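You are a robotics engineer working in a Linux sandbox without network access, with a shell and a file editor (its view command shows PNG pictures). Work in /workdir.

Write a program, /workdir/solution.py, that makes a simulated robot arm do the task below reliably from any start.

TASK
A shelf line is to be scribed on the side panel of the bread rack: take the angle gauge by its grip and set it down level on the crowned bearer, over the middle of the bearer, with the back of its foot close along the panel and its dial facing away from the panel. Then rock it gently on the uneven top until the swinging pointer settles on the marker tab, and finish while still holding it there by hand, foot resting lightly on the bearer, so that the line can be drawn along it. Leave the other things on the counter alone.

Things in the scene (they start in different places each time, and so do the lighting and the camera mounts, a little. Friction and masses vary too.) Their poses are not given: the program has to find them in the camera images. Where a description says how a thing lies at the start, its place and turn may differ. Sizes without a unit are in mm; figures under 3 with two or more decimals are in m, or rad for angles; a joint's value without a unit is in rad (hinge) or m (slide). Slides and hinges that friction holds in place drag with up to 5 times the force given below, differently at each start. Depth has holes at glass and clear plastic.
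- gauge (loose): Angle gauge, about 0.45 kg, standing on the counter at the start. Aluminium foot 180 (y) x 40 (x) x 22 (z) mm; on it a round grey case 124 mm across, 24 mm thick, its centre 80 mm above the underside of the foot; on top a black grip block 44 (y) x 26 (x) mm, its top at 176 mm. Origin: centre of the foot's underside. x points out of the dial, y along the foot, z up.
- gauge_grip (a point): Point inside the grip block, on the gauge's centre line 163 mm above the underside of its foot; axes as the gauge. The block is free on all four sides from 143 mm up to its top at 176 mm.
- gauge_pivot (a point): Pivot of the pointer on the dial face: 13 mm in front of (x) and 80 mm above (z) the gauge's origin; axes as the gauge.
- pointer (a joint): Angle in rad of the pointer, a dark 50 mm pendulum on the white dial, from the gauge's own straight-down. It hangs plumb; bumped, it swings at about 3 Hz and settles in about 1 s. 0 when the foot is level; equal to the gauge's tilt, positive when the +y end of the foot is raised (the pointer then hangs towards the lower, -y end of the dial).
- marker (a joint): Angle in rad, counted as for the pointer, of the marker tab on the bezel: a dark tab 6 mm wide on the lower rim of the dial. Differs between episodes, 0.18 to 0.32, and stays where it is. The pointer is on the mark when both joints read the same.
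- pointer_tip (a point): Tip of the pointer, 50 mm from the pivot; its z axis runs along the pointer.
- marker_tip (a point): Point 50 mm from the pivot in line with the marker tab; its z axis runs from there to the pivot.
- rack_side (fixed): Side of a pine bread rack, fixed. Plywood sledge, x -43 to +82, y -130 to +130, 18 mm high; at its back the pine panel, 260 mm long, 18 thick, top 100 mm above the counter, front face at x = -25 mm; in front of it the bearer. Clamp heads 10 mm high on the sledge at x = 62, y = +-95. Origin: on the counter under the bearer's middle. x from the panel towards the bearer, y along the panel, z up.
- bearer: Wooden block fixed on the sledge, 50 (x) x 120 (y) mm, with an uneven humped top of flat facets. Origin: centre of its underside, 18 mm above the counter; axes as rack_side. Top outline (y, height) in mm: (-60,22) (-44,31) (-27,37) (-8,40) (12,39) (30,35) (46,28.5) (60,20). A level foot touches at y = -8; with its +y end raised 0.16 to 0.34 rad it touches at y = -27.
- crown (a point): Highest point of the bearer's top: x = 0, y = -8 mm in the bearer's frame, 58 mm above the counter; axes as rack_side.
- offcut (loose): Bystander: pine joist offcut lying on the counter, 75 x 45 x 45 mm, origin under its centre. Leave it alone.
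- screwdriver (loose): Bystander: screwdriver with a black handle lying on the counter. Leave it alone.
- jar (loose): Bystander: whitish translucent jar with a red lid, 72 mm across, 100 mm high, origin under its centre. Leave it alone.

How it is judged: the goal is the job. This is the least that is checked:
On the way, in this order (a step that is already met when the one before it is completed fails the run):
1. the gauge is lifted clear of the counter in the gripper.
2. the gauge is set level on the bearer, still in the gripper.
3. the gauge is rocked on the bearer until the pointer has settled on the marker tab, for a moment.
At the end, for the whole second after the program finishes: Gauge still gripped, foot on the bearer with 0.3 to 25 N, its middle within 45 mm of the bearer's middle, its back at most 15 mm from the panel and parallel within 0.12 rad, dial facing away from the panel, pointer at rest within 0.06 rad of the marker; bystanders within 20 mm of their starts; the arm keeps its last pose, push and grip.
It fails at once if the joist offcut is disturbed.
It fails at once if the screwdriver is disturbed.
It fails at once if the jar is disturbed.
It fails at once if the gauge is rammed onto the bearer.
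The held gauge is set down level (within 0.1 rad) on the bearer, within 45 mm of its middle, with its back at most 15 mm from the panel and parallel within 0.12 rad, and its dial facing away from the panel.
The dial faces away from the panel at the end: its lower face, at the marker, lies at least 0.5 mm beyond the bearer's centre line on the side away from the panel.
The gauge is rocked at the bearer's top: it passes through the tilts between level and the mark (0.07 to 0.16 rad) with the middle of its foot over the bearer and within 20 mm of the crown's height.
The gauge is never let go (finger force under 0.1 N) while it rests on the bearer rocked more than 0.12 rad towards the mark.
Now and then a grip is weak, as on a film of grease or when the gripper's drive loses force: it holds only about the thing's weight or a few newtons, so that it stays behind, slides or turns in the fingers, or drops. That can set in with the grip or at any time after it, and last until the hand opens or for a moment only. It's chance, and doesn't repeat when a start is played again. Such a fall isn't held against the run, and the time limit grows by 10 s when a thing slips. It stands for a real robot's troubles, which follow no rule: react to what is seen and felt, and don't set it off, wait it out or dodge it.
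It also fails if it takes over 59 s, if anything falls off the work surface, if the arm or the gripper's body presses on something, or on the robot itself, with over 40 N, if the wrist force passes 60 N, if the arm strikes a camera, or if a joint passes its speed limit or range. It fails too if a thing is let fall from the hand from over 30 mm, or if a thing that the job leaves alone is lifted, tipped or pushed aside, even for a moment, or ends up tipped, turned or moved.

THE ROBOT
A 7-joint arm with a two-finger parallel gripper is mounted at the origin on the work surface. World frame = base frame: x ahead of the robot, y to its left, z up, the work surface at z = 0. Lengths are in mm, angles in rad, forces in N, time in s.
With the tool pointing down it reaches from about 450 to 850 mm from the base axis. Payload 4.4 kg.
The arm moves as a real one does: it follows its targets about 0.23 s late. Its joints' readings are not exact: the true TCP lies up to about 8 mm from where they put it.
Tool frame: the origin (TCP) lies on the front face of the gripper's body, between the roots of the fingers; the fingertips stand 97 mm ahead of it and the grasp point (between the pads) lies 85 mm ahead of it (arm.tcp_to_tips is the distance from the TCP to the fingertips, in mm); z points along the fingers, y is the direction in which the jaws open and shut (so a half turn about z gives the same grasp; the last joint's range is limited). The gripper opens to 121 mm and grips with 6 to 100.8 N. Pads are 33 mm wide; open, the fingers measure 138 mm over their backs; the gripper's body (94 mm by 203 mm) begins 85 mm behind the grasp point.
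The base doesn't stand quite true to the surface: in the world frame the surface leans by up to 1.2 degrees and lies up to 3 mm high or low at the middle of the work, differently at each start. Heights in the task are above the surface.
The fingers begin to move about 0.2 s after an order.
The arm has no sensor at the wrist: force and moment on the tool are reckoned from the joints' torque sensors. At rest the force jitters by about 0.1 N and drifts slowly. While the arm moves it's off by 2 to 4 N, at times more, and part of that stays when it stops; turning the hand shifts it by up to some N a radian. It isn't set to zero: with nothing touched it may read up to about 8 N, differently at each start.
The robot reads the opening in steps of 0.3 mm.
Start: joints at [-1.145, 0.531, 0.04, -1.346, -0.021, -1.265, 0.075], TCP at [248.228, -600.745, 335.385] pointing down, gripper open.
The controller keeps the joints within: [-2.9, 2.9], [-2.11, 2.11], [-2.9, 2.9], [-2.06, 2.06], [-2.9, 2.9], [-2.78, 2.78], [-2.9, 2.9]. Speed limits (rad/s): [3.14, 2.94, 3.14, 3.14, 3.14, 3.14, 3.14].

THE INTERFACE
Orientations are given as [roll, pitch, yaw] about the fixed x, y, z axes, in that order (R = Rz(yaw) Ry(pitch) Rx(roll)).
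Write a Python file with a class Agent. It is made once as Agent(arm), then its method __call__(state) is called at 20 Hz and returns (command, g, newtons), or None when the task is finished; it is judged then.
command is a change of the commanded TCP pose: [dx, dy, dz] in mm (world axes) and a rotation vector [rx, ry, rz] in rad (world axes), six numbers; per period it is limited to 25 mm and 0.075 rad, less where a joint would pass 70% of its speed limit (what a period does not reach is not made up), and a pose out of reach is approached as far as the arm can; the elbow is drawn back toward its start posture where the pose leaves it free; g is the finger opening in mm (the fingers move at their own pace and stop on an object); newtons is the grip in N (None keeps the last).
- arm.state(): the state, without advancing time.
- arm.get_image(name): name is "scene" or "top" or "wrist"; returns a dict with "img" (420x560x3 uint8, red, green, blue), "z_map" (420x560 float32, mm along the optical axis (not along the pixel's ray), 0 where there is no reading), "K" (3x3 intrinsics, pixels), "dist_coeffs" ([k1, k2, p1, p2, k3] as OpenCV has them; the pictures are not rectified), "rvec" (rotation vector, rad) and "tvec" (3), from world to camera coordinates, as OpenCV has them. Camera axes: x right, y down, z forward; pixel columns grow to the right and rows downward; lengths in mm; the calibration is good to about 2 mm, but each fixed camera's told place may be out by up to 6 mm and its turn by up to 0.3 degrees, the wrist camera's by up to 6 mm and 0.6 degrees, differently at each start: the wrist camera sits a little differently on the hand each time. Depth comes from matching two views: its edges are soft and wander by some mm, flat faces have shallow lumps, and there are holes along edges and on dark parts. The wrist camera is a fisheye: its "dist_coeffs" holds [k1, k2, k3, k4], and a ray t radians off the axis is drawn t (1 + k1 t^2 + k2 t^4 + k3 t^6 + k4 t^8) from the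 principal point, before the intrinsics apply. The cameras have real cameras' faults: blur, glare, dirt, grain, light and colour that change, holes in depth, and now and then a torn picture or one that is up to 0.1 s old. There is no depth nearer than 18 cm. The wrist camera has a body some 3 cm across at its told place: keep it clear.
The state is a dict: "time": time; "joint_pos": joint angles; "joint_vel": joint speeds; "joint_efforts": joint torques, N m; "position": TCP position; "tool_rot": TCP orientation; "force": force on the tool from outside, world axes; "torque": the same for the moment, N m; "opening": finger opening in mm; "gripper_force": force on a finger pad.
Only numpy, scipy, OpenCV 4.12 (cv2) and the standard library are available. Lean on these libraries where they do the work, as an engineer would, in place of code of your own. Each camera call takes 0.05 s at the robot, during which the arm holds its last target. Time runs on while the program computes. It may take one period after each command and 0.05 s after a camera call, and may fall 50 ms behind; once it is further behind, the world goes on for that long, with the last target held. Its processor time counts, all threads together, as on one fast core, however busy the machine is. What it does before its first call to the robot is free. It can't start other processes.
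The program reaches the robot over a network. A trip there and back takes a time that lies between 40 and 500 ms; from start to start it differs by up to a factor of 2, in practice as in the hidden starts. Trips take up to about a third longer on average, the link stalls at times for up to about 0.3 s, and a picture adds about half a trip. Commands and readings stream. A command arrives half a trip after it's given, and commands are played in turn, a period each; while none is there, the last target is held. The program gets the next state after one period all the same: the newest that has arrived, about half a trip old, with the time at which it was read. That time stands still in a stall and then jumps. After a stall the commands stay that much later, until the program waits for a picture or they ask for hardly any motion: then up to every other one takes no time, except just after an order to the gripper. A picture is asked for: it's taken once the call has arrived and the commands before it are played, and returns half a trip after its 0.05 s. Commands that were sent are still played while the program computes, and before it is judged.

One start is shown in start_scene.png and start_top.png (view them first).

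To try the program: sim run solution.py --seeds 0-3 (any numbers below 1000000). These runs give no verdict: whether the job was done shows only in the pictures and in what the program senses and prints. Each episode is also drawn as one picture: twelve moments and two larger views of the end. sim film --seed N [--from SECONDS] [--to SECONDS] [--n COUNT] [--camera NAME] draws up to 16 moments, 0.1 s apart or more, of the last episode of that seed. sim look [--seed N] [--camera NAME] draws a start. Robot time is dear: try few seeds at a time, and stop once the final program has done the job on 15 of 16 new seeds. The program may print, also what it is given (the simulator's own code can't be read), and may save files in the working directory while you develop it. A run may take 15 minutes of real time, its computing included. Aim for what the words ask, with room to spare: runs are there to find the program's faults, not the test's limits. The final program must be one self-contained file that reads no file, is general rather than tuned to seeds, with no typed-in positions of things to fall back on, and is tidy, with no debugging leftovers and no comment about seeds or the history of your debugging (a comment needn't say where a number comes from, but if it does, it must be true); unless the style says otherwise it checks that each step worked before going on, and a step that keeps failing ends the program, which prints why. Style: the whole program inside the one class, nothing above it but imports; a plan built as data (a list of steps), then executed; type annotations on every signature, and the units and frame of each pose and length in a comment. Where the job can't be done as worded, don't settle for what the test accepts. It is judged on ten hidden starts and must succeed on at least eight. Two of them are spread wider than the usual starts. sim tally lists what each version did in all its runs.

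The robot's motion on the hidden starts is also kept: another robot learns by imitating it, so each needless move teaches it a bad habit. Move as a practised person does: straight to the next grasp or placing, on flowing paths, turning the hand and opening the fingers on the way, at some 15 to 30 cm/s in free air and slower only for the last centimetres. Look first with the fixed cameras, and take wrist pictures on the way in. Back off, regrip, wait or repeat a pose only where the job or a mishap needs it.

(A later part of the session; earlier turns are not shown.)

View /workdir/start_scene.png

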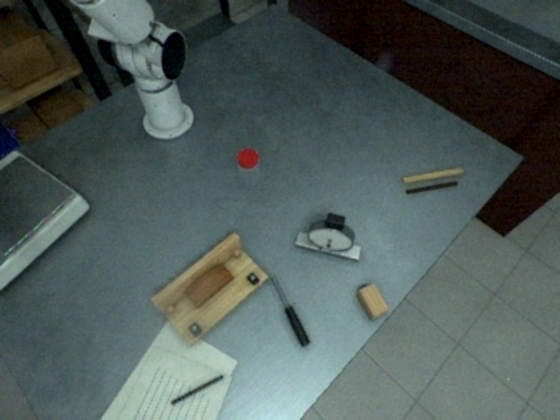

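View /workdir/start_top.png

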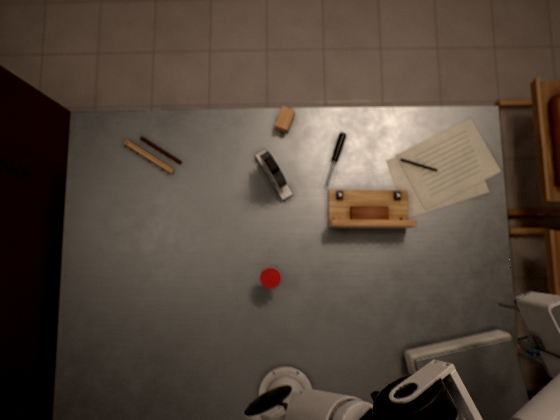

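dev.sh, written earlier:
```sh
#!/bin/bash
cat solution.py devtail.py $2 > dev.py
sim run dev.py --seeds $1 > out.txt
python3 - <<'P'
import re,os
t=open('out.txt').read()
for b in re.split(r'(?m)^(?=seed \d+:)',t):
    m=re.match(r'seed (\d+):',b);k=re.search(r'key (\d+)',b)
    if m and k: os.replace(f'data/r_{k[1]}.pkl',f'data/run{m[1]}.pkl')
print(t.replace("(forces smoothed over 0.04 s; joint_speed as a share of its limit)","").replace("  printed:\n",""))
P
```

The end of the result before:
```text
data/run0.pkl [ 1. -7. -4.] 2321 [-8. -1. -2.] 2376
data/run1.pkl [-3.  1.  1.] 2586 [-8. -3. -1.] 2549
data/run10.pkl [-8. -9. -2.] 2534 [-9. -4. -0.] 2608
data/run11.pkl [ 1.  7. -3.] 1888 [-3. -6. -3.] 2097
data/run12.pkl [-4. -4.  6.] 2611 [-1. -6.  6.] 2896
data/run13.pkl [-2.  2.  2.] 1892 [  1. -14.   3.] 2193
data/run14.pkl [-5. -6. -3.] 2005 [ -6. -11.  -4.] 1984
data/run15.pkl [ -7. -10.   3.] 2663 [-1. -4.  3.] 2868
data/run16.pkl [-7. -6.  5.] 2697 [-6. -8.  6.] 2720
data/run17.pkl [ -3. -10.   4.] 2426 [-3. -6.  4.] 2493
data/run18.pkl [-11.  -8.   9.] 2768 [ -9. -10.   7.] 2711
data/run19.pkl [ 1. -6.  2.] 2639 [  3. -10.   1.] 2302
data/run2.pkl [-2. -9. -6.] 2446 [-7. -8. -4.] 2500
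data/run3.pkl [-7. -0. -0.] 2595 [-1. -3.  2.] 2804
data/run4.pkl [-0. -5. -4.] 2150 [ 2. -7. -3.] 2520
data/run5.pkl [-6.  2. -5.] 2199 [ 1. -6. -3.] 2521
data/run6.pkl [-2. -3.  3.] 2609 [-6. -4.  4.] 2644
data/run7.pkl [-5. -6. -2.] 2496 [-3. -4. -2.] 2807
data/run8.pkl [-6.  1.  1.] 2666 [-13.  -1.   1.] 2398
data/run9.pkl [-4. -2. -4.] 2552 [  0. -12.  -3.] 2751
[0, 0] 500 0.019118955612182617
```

```bash
cd /workdir; sed -n 1,480p solution.py
```

```bash
cd /workdir; (cat faultbase.py; echo "MODE='drop';STEP='carry';DELAY=14;DUR=5") > fault.py; ./dev.sh 16 fault.py; awk 'length>120{print FILENAME": "FNR": "length}' solution.py
```

```text
from typing import Any, Callable, Generator, Iterator, Optional, Sequence

import cv2
import numpy as np
from numpy.linalg import inv, norm
from numpy.typing import ArrayLike
from scipy.optimize import least_squares
from scipy.spatial import cKDTree
from scipy.spatial.transform import Rotation
from scipy.special import softmax


class Agent:
    """Sets the angle gauge on the bearer and rocks it until its pointer is on the marker.

    Units: mm, rad, N, s. A "pose" is a 4x4 matrix. A "stance" is a pose of the hand in the
    counter frame, written [x, y, z, yaw, roll, lean] (intrinsic ZXY angles, yaw not wrapped).
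    Frames:
      world    the robot's base.
      counter  the world, tipped and raised so that the counter is z = 0 and z is plumb.
      hand     origin at the grasp point, x to the wrist camera's side, y along the jaws'
               travel, z from the fingers to the wrist.
      gauge, rack  as in the task.
    """

    class Mishap(Exception):
        """A step did not work; the text says why."""

    class Lost(Mishap):
        """The gauge is not in the hand and must be looked for."""

    PERIOD = 0.05                         # s
    SPEED = 280.0                         # mm/s in free air
    TURN_RADIUS = 230.0                   # mm of travel that take as long as a turn of 1 rad
    BLEND = np.hanning(13)[1:-1] / 6      # weights that round a path's corners, starts and stops
    TCP_HEIGHT = 85.0                     # mm, hand frame z of the TCP
    WRIST_HEIGHT = 364.0                  # mm, hand frame z of the wrist joint
    CAMERA = np.array([82, -25, 200.0])   # mm, hand frame: the wrist camera
    CAMERA_PITCH = 0.253                  # rad of its axis towards the fingers
    SHOULDER = np.array([0, 0, 287.0])    # mm, world frame
    EASY_SPAN = (540.0, 875.0)            # mm from shoulder to wrist, clear of the elbow's limits

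    OPEN = 80.0                           # mm between the fingers
    BLOCK = 44.0                          # mm, width of the grip block between the fingers
    GRIP_FORCE = 70.0                     # N
    GRIP = np.array([0, 0, 162.0])        # mm, gauge frame: where the grasp point goes
    LEAN = 0.4                            # rad of the hand to the dial's side, for a view of the dial
    CARRY_HEIGHT = 130.0                  # mm, counter frame z of the foot: above jar and panel
    SEAT = np.array([1.0, 1.0, 58.0])     # mm, rack frame: middle of the level foot, 6 mm off the panel
    CREEP = 0.15                          # mm a period while feeling for the touch
    LIGHT_LOAD = 7.0                      # N of the foot on the bearer
    BEARER_Y = np.array([-60, -44, -27, -8, 12, 30, 46, 60.0])  # mm, rack frame: top outline
    BEARER_Z = np.array([40, 49, 55, 58, 57, 53, 46.5, 38.0])   # mm, rack frame
    MARKS = np.linspace(0.18, 0.32, 29)   # rad, the angles the marker may have

    def __init__(self, arm: Any) -> None:
        self.arm = arm
        self.state: dict = {}
        self.fresh = True                 # whether the state is newer than the one before it
        self.opening = self.OPEN          # mm, as ordered
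        self.holding = False
        self.clipped = False              # whether a joint's limit may have cut a command short
        self.stance = np.zeros(6)         # as commanded
        self.trail = np.zeros((len(self.BLEND), 6))  # the latest stances before blending
        self.counter = np.eye(4)          # pose in the world frame
        self.rack = np.eye(4)             # pose in the counter frame
        self.gauge = np.eye(4)            # pose in the counter frame, as last seen
        self.stand = np.eye(4)            # pose in the counter frame at which the gauge was first seen
        self.held = np.eye(4)             # pose of the gauge in the hand frame
        self.tcp = self.pose((0, 0, self.TCP_HEIGHT), (np.pi, 0, 0))  # pose in the hand frame
        self.others = np.zeros((0, 3))    # mm, counter frame: points on all things but the gauge
        self.lean = self.LEAN             # rad of the hand about the gauge's y axis
        self.unloaded = 0.0               # N, upward force reading with the gauge hanging free
        self.last_load = 0.0              # N on the bearer a period ago
        self.dial_votes = 0.0             # for the dial being on the +x face of self.gauge
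        self.mark_votes = np.zeros(len(self.MARKS))
        self.rays: dict = {}              # per camera: each pixel's ray with z = 1, camera frame
        # After a mishap the plan goes on at the step's "retry", or at "find again" if the gauge is lost.
        self.plan = [
            {"name": "find", "run": self.find, "then": "reach", "retry": "find"},
            {"name": "reach", "run": self.reach, "then": "grip", "retry": "find again"},
            {"name": "grip", "run": self.grip, "then": "lift", "retry": "find again"},
            {"name": "lift", "run": self.lift, "then": "carry", "retry": "lift"},
            {"name": "carry", "run": self.carry, "then": "set down", "retry": "carry"},
            {"name": "set down", "run": self.set_down, "then": "rock", "retry": "set down"},
            {"name": "rock", "run": self.rock, "then": None, "retry": "set down"},
            {"name": "find again", "run": self.find_again, "then": "stand up", "retry": "find again"},
            {"name": "stand up", "run": self.stand_up, "then": "reach", "retry": "stand up"},
        ]
        self.commands = self.execute()

    def __call__(self, state: dict) -> Optional[tuple]:
        self.fresh = state["time"] != self.state.get("time")
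        self.state = state
        command = next(self.commands, None)
        return None if command is None else (command, self.opening, self.GRIP_FORCE)

    def execute(self) -> Iterator:
        """Runs the plan; a step that fails for the fourth time ends the program."""
        steps = {step["name"]: step for step in self.plan}
        failures = dict.fromkeys(steps, 0)
        name = self.plan[0]["name"]
        while name:
            try:
                yield from steps[name]["run"]()
                name = steps[name]["then"]
            except self.Mishap as mishap:
                print(f"{self.state['time']:.1f} s, step '{name}': {mishap}")
                failures[name] += 1
                if failures[name] == 4:
                    print(f"Giving up: step '{name}' keeps failing.")
                    return
                yield from self.steer(self.stance)
                name = "find again" if isinstance(mishap, self.Lost) else steps[name]["retry"]

    # ---------------------------------------------------------------- steps

    def find(self) -> Iterator:
        """Locates counter, gauge and rack with the fixed cameras."""
        views = [self.look(name) for name in ("scene", "top")]
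        counters = np.array([self.counter @ view["surface"] for view in views])  # poses, world frame
        self.counter = self.pose(counters[:, :3, 3].mean(axis=0),
                                 Rotation.from_matrix(counters[:, :3, :3]).mean().as_rotvec())
        self.adopt(self.sensed())
        points = self.merge(views)
        self.gauge = self.stand = self.find_gauge(points)
        self.others = points[self.gauge_distance(self.apply(inv(self.gauge), points)) > 25]
        self.rack = self.find_rack(self.others)
        # With nothing to go by, try first the side that needs less turning of the wrist.
        self.dial_votes = 0.1 * self.gauge[:2, 0] @ self.gauge[:2, 3] / norm(self.gauge[:2, 3])
        for view in views:
            self.vote_dial(view, *self.refit(self.gauge_distance, self.gauge, view))
        yield from self.steer(self.stance)

    def reach(self) -> Iterator:
        """Brings the open hand above the grip block, its camera on the dial's side."""
        glance = self.dial_votes < 0.6    # if in doubt about the side, look on the way
        for _ in range(4):
            self.lean = self.choose_lean()
            goal = self.stance_of(self.grasp(self.gauge, self.lean) @ self.pose((0, 0, 60)), unwind=True)
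            arrived = yield from self.glide(self.route(goal), self.SPEED, self.face_in_view if glance else None)
            glance = False
            if arrived:
                yield from self.settle(25)
            view = self.look("wrist")
            gauge, support = self.refit(self.gauge_distance, self.gauge, view, range(6))
            if arrived and support < 400:
                raise self.Mishap("the wrist camera does not see the gauge")
            if self.vote_dial(view, gauge, support) and arrived:
                self.gauge = self.trued(gauge)
                self.read_marker(view, gauge)
                return
        raise self.Mishap("the dial's side of the gauge is not made out")

    def grip(self) -> Iterator:
        """Moves in along the fingers and closes them on the grip block."""
        yield from self.glide([self.stance_of(self.grasp(self.gauge, self.lean))], 120)
        yield from self.settle(3)
        self.opening = 0.0
        yield from self.steer(self.stance)
        view = self.look("wrist")         # while the fingers start
        self.read_marker(view, self.fit(self.gauge_distance, self.gauge, view["points"], range(6))[0])
        yield from self.close()

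    def lift(self) -> Iterator:
        """Lifts the gauge clear of the other things; if the grip weakens, puts it back and grips anew."""
        spot = self.gauge                 # pose, counter frame
        lifted = np.r_[self.stance[:2], self.CARRY_HEIGHT + self.GRIP[2], self.stance[3:]]
        on_counter = spot[2, 3] < 14
        if not (yield from self.glide([lifted], 200, self.weak if on_counter else None)):
            self.adopt(self.stance)
            yield from self.settle(2.5)
            yield from self.lower(spot)
            yield from self.regrip()
            raise self.Mishap("the grip went weak; the gauge was put back and gripped anew")

    def carry(self) -> Iterator:
        """Takes the gauge across and brings it down in front of the panel."""
        over, low = (self.stance_of(self.rack @ self.pose(place) @ inv(self.held), unwind=True)
                     for place in ((28, 0, self.CARRY_HEIGHT), (22, 0, 92)))  # mm, rack frame
        yield from self.glide(self.route(over), self.SPEED)
        if self.clipped:
            yield from self.settle(10)
        yield from self.glide([low], 120)
        yield from self.settle(10)

    def set_down(self) -> Iterator:
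        """Sets the gauge level on the bearer, and grips anew there if it has slid in the fingers."""
        yield from self.lower()
        if self.weak() or norm(self.apply(self.held, self.GRIP)[::2]) > 8:
            yield from self.regrip()
            raise self.Mishap("the grip was poor; the gauge was gripped anew on the bearer")
        yield from self.rest(0.4)
        place, angles = self.inspect()
        self.check_seat(place, angles)
        if abs(angles[1]) > 0.05:
            raise self.Mishap("the gauge is not level on the bearer")

    def rock(self) -> Iterator:
        """Rolls the foot over the bearer to the marker's angle and holds it while the pointer settles."""
        tilt = self.angles(inv(self.rack) @ self.gauge)[1]  # rad; the pointer hangs plumb and reads the same
        for _ in range(3):
            yield from self.roll(tilt, self.marker())
            yield from self.rest(1.0)
            place, angles = self.inspect()
            self.check_seat(place, angles)
            tilt = angles[1]
            if abs(tilt - self.marker()) < 0.018:
                print(f"Holding at {tilt:.3f} rad, marker at {self.marker():.3f} rad, "
                      f"{self.load():.1f} N on the bearer.")
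                yield from self.steer(self.stance - (0, 0, 0.1, 0, 0, 0))  # mm, so that the load does not fade
                return
        raise self.Mishap("the gauge does not stay at the marker's angle")

    def find_again(self) -> Iterator:
        """Draws the open hand back and finds the gauge, however it lies, as what is new on the counter."""
        yield from self.release()
        clear = np.r_[self.stance[:2], min(self.stance[2] + 70, 320), self.stance[3:]]
        yield from self.glide([clear], 200)
        yield from self.settle(5)
        views = [self.look(name) for name in ("scene", "top", "wrist")]
        points = self.merge(views)
        points = points[self.rack_distance(self.apply(inv(self.rack), points)) > 8]
        points = points[np.isinf(cKDTree(self.others).query(points, distance_upper_bound=12)[0])]
        self.gauge = self.trued(self.find_fallen(points))
        self.dial_votes = 0.1 * self.gauge[:3, 0] @ self.pose_of(self.stance)[:3, 0]
        for view in views:
            self.vote_dial(view, *self.refit(self.gauge_distance, self.gauge, view, (0, 1, 2)))

    def stand_up(self) -> Iterator:
        """If the gauge has toppled, takes it by its block and stands it on a free spot of the counter."""
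        if not self.holding:
            if self.gauge[2, 2] > 0.85:
                return
            yield from self.take_toppled()
        spot = self.free_spot()
        above = self.stance_of(self.pose((0, 0, self.CARRY_HEIGHT)) @ spot @ inv(self.held), unwind=True)
        lifted = np.r_[self.stance[:2], max(self.stance[2], 200), self.stance[3:]]
        yield from self.glide([self.eased(lifted)], 200)
        yield from self.glide(self.route(above), self.SPEED)
        yield from self.settle(5)
        yield from self.lower(spot)
        yield from self.release()
        clear = self.stance + (0, 0, 70, 0, 0, 0)
        yield from self.glide([clear, np.r_[clear[:4], 0, self.LEAN]], 200)
        yield from self.settle(15)
        self.gauge = spot

    # ---------------------------------------------------------------- handling

    def close(self) -> Iterator:
        """Closes the fingers and checks that they have the block firmly."""
        self.opening = 0.0
        for _ in range(30):
            yield from self.steer(self.stance)
            if not self.weak() and abs(self.state["opening"] - self.BLOCK) < 3:
                self.holding = True
                self.held = inv(self.pose_of(self.stance)) @ self.gauge
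                return
        raise self.Lost(f"no firm grip: {self.state['gripper_force']:.0f} N at {self.state['opening']:.0f} mm")

    def release(self) -> Iterator:
        """Opens the fingers."""
        self.holding = False
        self.opening = self.OPEN
        for _ in range(40):
            yield from self.steer(self.stance)
            if self.state["opening"] > self.OPEN - 8:
                return
        raise self.Lost("the fingers do not open")

    def regrip(self) -> Iterator:
        """Lets go of the standing gauge and takes it again."""
        yield from self.release()
        gauge, support = self.refit(self.gauge_distance, self.gauge, self.look("wrist"), range(6))
        if support < 800:
            raise self.Lost("the gauge did not stay standing")
        self.gauge = self.trued(gauge)
        yield from self.grip()

    def take_toppled(self) -> Iterator:
        """Grips the block of a gauge that lies on a face, the hand leaning towards the gauge's top."""
        if abs(self.gauge[2, 1]) > 0.6:
            raise self.Lost("the gauge lies on its edge, where its block cannot be gripped")
        if self.gauge[2, 0] < 0:
            self.swap_faces()
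        hand = self.stance_of(self.grasp(self.gauge, 0), unwind=True)
        hand[2] = max(hand[2], 25)        # mm, counter frame z: keeps the fingertips off the counter
        for lean in sorted((0.95, 1.1, 0.8, 1.25), key=lambda lean: self.strain(self.grasp(self.gauge, lean))):
            goal = np.r_[hand[:5], min(hand[5] + lean, 0.2)]
            things = self.apply(inv(self.pose_of(goal)), self.others)  # mm, hand frame
            hits = ((self.box_distance(things, (0, 0, 135), (47, 102, 50)) < 6)
                    | (self.box_distance(things, (0, 0, 37), (17, 50, 49)) < 3))
            if hits.sum() < 5:
                break
        else:
            raise self.Lost("the toppled gauge lies too near other things to be gripped")
        near = self.stance_of(self.pose_of(goal) @ self.pose((0, 0, 50)), unwind=True)
        near[3] = goal[3]
        over = self.eased(np.r_[near[:2], max(near[2], 200), near[3:]])
        yield from self.glide([*self.route(over), near], self.SPEED)
        yield from self.settle(10)
        self.gauge, support = self.refit(self.gauge_distance, self.gauge, self.look("wrist"), range(6))
        if support < 400:
            raise self.Lost("the wrist camera does not see the toppled gauge")
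        goal[:3] = np.maximum(self.apply(self.gauge, self.GRIP), (-np.inf, -np.inf, 25))
        yield from self.glide([goal], 80)
        yield from self.settle(4)
        yield from self.close()

    def free_spot(self) -> np.ndarray:
        """A pose on the counter (counter frame) for the held gauge, in easy reach and clear of other things.
        It faces away from the base, which keeps the leaning hand's wrist off its limits."""
        things = cKDTree(self.others[:, :2])
        ring = 90 * np.array([(x, y) for x in (0, -1, 1) for y in (0, -1, 1)])  # mm, counter frame
        spots = [self.pose((x, y, 0), (0, 0, np.arctan2(y, x) + turn))
                 for pose in (self.gauge, self.stand) for x, y in pose[:2, 3] + ring
                 for turn in np.linspace(-1.2, 1.2, 7)]

        def cost(spot: np.ndarray) -> float:
            foot = self.apply(spot, [(0, y, 0) for y in (-75, -25, 25, 75)])[:, :2]  # mm, counter frame
            hand = spot @ inv(self.held)  # pose, counter frame
            way = self.stance_of(hand, unwind=True) - self.stance
            return (things.query_ball_point(foot, 60, return_length=True).sum()
                    + self.strain(hand) + self.strain(self.grasp(spot, self.LEAN))
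                    + (norm(way[:2]) + self.TURN_RADIUS * abs(way[3])) / 50)

        return min(spots, key=cost)

    def lower(self, spot: Optional[np.ndarray] = None) -> Iterator:
        """Lowers the level gauge until it rests on the bearer, or on a spot (pose, counter frame)."""
        def upset() -> bool:
            return self.weak() != was_weak or self.load() > 10

        hover = np.array([0, 0, 3.0])     # mm, in the frame of the gauge once it rests
        for _ in range(5):
            place, angles = self.inspect(spot)
            was_weak, self.unloaded = self.weak(), self.state["force"][2]
            if was_weak and place[2] < 1.5 and abs(place[0]) < 12 and abs(angles[1]) < 0.07:
                return                    # it has slid down onto its place
            if np.all(np.abs(place - (0, 0, 4.5)) < (3, 5, 3)) and np.abs(angles).max() < 0.03:
                break
            seat = self.rack @ self.pose(self.SEAT) if spot is None else spot
            if (yield from self.glide([self.stance_of(seat @ self.pose(hover) @ inv(self.held))], 80, upset)):
                yield from self.settle(2.5, upset)
            self.adopt(self.stance)
        else:
            raise self.Mishap("the gauge does not come level over its place")
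        readings = []                     # N
        for period in range(90):
            if period < 5:                # the arm lags, so these are all read in the air
                readings.append(self.state["force"][2])
                self.unloaded = float(np.mean(readings))
            elif self.load() > 3 or (self.weak() and period * self.CREEP > place[2] + 2):
                break
            yield from self.steer(self.stance - (0, 0, self.CREEP * self.fresh, 0, 0, 0))
        else:
            raise self.Mishap("nothing is felt under the foot")
        self.last_load = self.load()
        yield from self.steer(self.stance + (0, 0, 0.85, 0, 0, 0))  # mm that the command is ahead of the arm

    def weak(self) -> bool:
        """Whether the pads press with far less than the ordered force."""
        return self.state["gripper_force"] < 0.7 * self.GRIP_FORCE

    def load(self) -> float:
        """Force of the foot on what is under it, N."""
        return self.state["force"][2] - self.unloaded

    def give(self) -> float:
        """Rise of the hand in this period, mm, that eases the load towards a light one (a PI law)."""
        load, last, self.last_load = self.load(), self.last_load, self.load()
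        seek = 0.025 if load < 1.5 else 0.0  # mm, to regain a lost touch sooner
        return (0.06 * (load - last) + 0.003 * (load - self.LIGHT_LOAD) - seek) * self.fresh

    def rest(self, duration: float) -> Iterator:
        """Keeps the foot on the bearer until the load has been light, and not fading, for `duration` s."""
        periods = round(duration / self.PERIOD)
        loads = []                        # N
        for _ in range(100):
            yield from self.steer(self.stance + (0, 0, self.give(), 0, 0, 0))
            loads = loads + [self.load()] if 3.5 < self.load() < 12 else []
            if len(loads) >= periods and loads[-1] > loads[-periods // 2] - 0.7:
                return
        raise self.Mishap(f"the load on the bearer does not steady ({self.load():.1f} N)")

    def roll(self, start: float, end: float) -> Iterator:
        """Rolls the gauge from one tilt to another (rad) under a light load."""
        # The jaws centre the block, so an offset seen along them is the camera's own.
        rack = self.rack @ self.pose((0, -self.apply(self.held, self.GRIP)[1], 0))
        level = inv(rack @ self.rolled(start)) @ self.pose_of(self.stance)  # hand, rack frame
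        periods = int((0.6 + 8 * abs(end - start)) / self.PERIOD)
        rise = 0.0                     # mm, counter frame z
        for share in (1 - np.cos(np.linspace(0, np.pi, periods + 1)[1:])) / 2:
            rise += self.give()
            turned = share * (end - start)  # rad
            press = 2.0 * turned          # mm, since a moving arm bears less than one at rest
            hand = self.pose((0, 0, rise - press)) @ rack @ self.rolled(start + turned) @ level
            yield from self.steer(self.stance_of(hand))

    def rolled(self, tilt: float) -> np.ndarray:
        """Motion, rack frame, of a foot that rolls from level to `tilt` over the bearer's two edges."""
        crown, edge = (self.pose((0, self.BEARER_Y[i], self.BEARER_Z[i])) for i in (3, 2))
        first = min(tilt, np.arctan2(crown[2, 3] - edge[2, 3], crown[1, 3] - edge[1, 3]))
        return (edge @ self.pose(turn=(tilt - first, 0, 0)) @ inv(edge)
                @ crown @ self.pose(turn=(first, 0, 0)) @ inv(crown))

    def check_seat(self, place: np.ndarray, angles: np.ndarray) -> None:
        """Checks the gauge's place (mm) and angles (rad), taken from its level seat in the rack's axes."""
        if np.any(np.abs(place - (1, 0, 2)) > (5.5, 15, 7)) or abs(angles[0]) > 0.05:
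            raise self.Mishap("the gauge does not sit on the bearer's middle, close along the panel")

    def grasp(self, gauge: np.ndarray, lean: float) -> np.ndarray:
        """Pose of the hand on the block, in the frame that the gauge's pose is given in."""
        return gauge @ self.pose(self.GRIP, (0, lean, 0))

    def choose_lean(self) -> float:
        """The lean, rad, nearest the preferred one that keeps pick-up and rocking within easy reach."""
        stations = [self.gauge, self.gauge @ self.pose((0, 0, self.CARRY_HEIGHT)),
                    self.rack @ self.pose((28, 0, self.CARRY_HEIGHT)), self.rack @ self.pose(self.SEAT),
                    self.rack @ self.rolled(self.MARKS[-1]) @ self.pose(self.SEAT)]
        return min(np.linspace(-0.1, self.LEAN, 11),
                   key=lambda lean: max(self.strain(self.grasp(g, lean)) for g in stations) - 20 * lean)

    # ---------------------------------------------------------------- motion

    def span(self, hand: np.ndarray) -> float:
        """Distance, mm, from shoulder to wrist for a hand pose in the counter frame."""
        return norm(self.apply(self.counter @ hand, (0, 0, self.WRIST_HEIGHT)) - self.SHOULDER)

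    def strain(self, hand: np.ndarray) -> float:
        """How far, mm, a hand pose in the counter frame is outside easy reach."""
        span = self.span(hand)
        return abs(span - np.clip(span, *self.EASY_SPAN))

    def eased(self, stance: np.ndarray, spans: Sequence = EASY_SPAN) -> np.ndarray:
        """The stance, moved out from or in to the base until its span is within the range of `spans` (mm)."""
        stance = stance.copy()
        for _ in range(80):
            span = self.span(self.pose_of(stance))
            if min(spans) <= span <= max(spans):
                break
            stance[:2] *= 1.005 if span < min(spans) else 0.995
        return stance

    def route(self, goal: np.ndarray) -> list:
        """Stances on the straight way to a goal, bowed where it would fold or stretch the elbow too far."""
        way = np.linspace(self.trail[-1], goal, 13)
        spans = (*self.EASY_SPAN, self.span(self.pose_of(way[0])), self.span(self.pose_of(goal)))
        return [*(self.eased(stance, spans) for stance in way[1:-1]), goal]

    def glide(self, way: Sequence, speed: float, until: Optional[Callable[[], bool]] = None) -> Generator:
        """Passes through stances at `speed` mm/s; the next glide or settle blends on without a stop.
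        Returns False if `until` cut it short."""
        way = np.vstack([self.trail[-1], way])
        legs = np.diff(way, axis=0)
        lengths = np.maximum(norm(legs[:, :3], axis=1), norm(legs[:, 3:], axis=1) * self.TURN_RADIUS)  # mm
        times = np.cumsum([0, *lengths]) / speed
        for time in np.linspace(0, times[-1], int(times[-1] / self.PERIOD) + 2)[1:]:
            yield from self.blend(np.array([np.interp(time, times, axis) for axis in way.T]))
            if until and until():
                return False
        return True

    def settle(self, tolerance: float, until: Optional[Callable[[], bool]] = None) -> Iterator:
        """Ends a glide within `tolerance` mm of its goal, making up what the controller left out."""
        goal = self.trail[-1].copy()
        for _ in range(3):
            still = 0
            for _ in range(60):
                error = self.sensed() - goal
                sent = np.allclose(self.stance, goal, rtol=0)
                if sent and max(norm(error[:3]), 150 * norm(error[3:])) < (2.5 if self.clipped else tolerance):
                    self.clipped = False
                    return
                if until and until():
                    return
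                yield from self.blend(goal)
                still = still + self.fresh if sent and norm((self.sensed() - goal - error)[:3]) < 0.3 else 0
                if still > 8:
```

```text
seed 16: ran (43.78 s, 0.41 s of it while the program computed)
  peaks : {'wrist_N': 7.61, 'joint_speed': 0.52}
      vote scene 0.0 True 4.1 [ 532. -126.    0.] [-0.13  0.    0.  ] 1517
      vote top 0.0 True 4.1 [ 523. -135.    0.] [-0.14  0.    0.  ] 463
      vote wrist 3.0 True 8.1 [ 524. -134.    5.] [-0.13 -0.    0.  ] 2681
      WEAK 5.98 43.1 43.754 [547. -70. 292.]
      weak over 6.08 70.0 43.754 [556. -45. 292.]
      WEAK 6.53 0.0 45.424 [597.  70. 292.]
    6.8 s, step 'carry': the gauge slipped out of the fingers
      weak over 6.83 0.0 30.394 [620. 133. 292.]
      vote scene 8.4 False 1.04 [685. -48.  30.] [ 2.13 -0.09 -1.65] 2359
      vote top 8.4 True 2.04 [680. -57.  28.] [-1.01  0.09  1.65] 791
      vote wrist 8.4 True 3.04 [676. -59.  30.] [-1.01  0.09  1.65] 2014
      insp 17.3 [  2.5   0.4 120.1] [ 0.009  0.008 -0.018] grip [-3.   0.2 -6.9] [-0.002 -0.01  -1.255] load -6.5 mk 0.307
      insp 19.7 [0.1 1.4 4.3] [ 0.    -0.    -0.001] grip [-3.1  1.7 -6.7] [-0.001 -0.01  -1.254] load 3.3 mk 0.307
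      vote wrist 23.5 False 4.04 [ 617. -133.    5.] [1.   0.   0.01] 2541
      vote wrist 26.8 True 8.04 [ 618. -128.    4.] [-2.15 -0.01 -0.  ] 2544
      WEAK 28.82 39.6 43.754 [ 620. -129.  171.]
      insp 29.0 [ 1.3 -0.9 -0.4] [-0.002 -0.009 -0.005] grip [ 1.4  0.1 -2.8] [-0.004 -0.008 -0.404] load 1.6 mk 0.316
      weak over 29.02 20.6 43.754 [ 620. -129.  171.]
    30.9 s, step 'lift': the grip went weak; the gauge was put back and gripped anew
      insp 34.1 [26.8  4.4 35. ] [-0.003 -0.002 -0.01 ] grip [-0.1  0.3  0. ] [-0.001 -0.006 -0.398] load -1.6 mk 0.316
      insp 35.5 [1.2 0.1 3.7] [-0.002  0.001 -0.002] grip [-0.1 -0.1  0. ] [-0.002 -0.004 -0.399] load 0.3 mk 0.315
      insp 37.7 [ 0.9 -0.  -0.6] [-0.003 -0.002 -0.002] grip [-0.2  0.1 -0.1] [-0.003 -0.007 -0.398] load 6.7 mk 0.315
      insp 42.2 [ 1.4 -0.8  5.5] [-0.     0.313  0.   ] grip [-0.1  0.2  0.1] [-0.002 -0.008 -0.397] load 7.7 mk 0.315
    Holding at 0.313 rad, marker at 0.315 rad, 7.7 N on the bearer.
    key 406581 lean 0.4 q4 -1.6 -0.53 q7 2.38 min grip 0.0
seed 16 drawn, picture: /workdir/pics/film_49_16.png
1 run

solution.py: 553: 121
solution.py: 566: 121
solution.py: 724: 124
```

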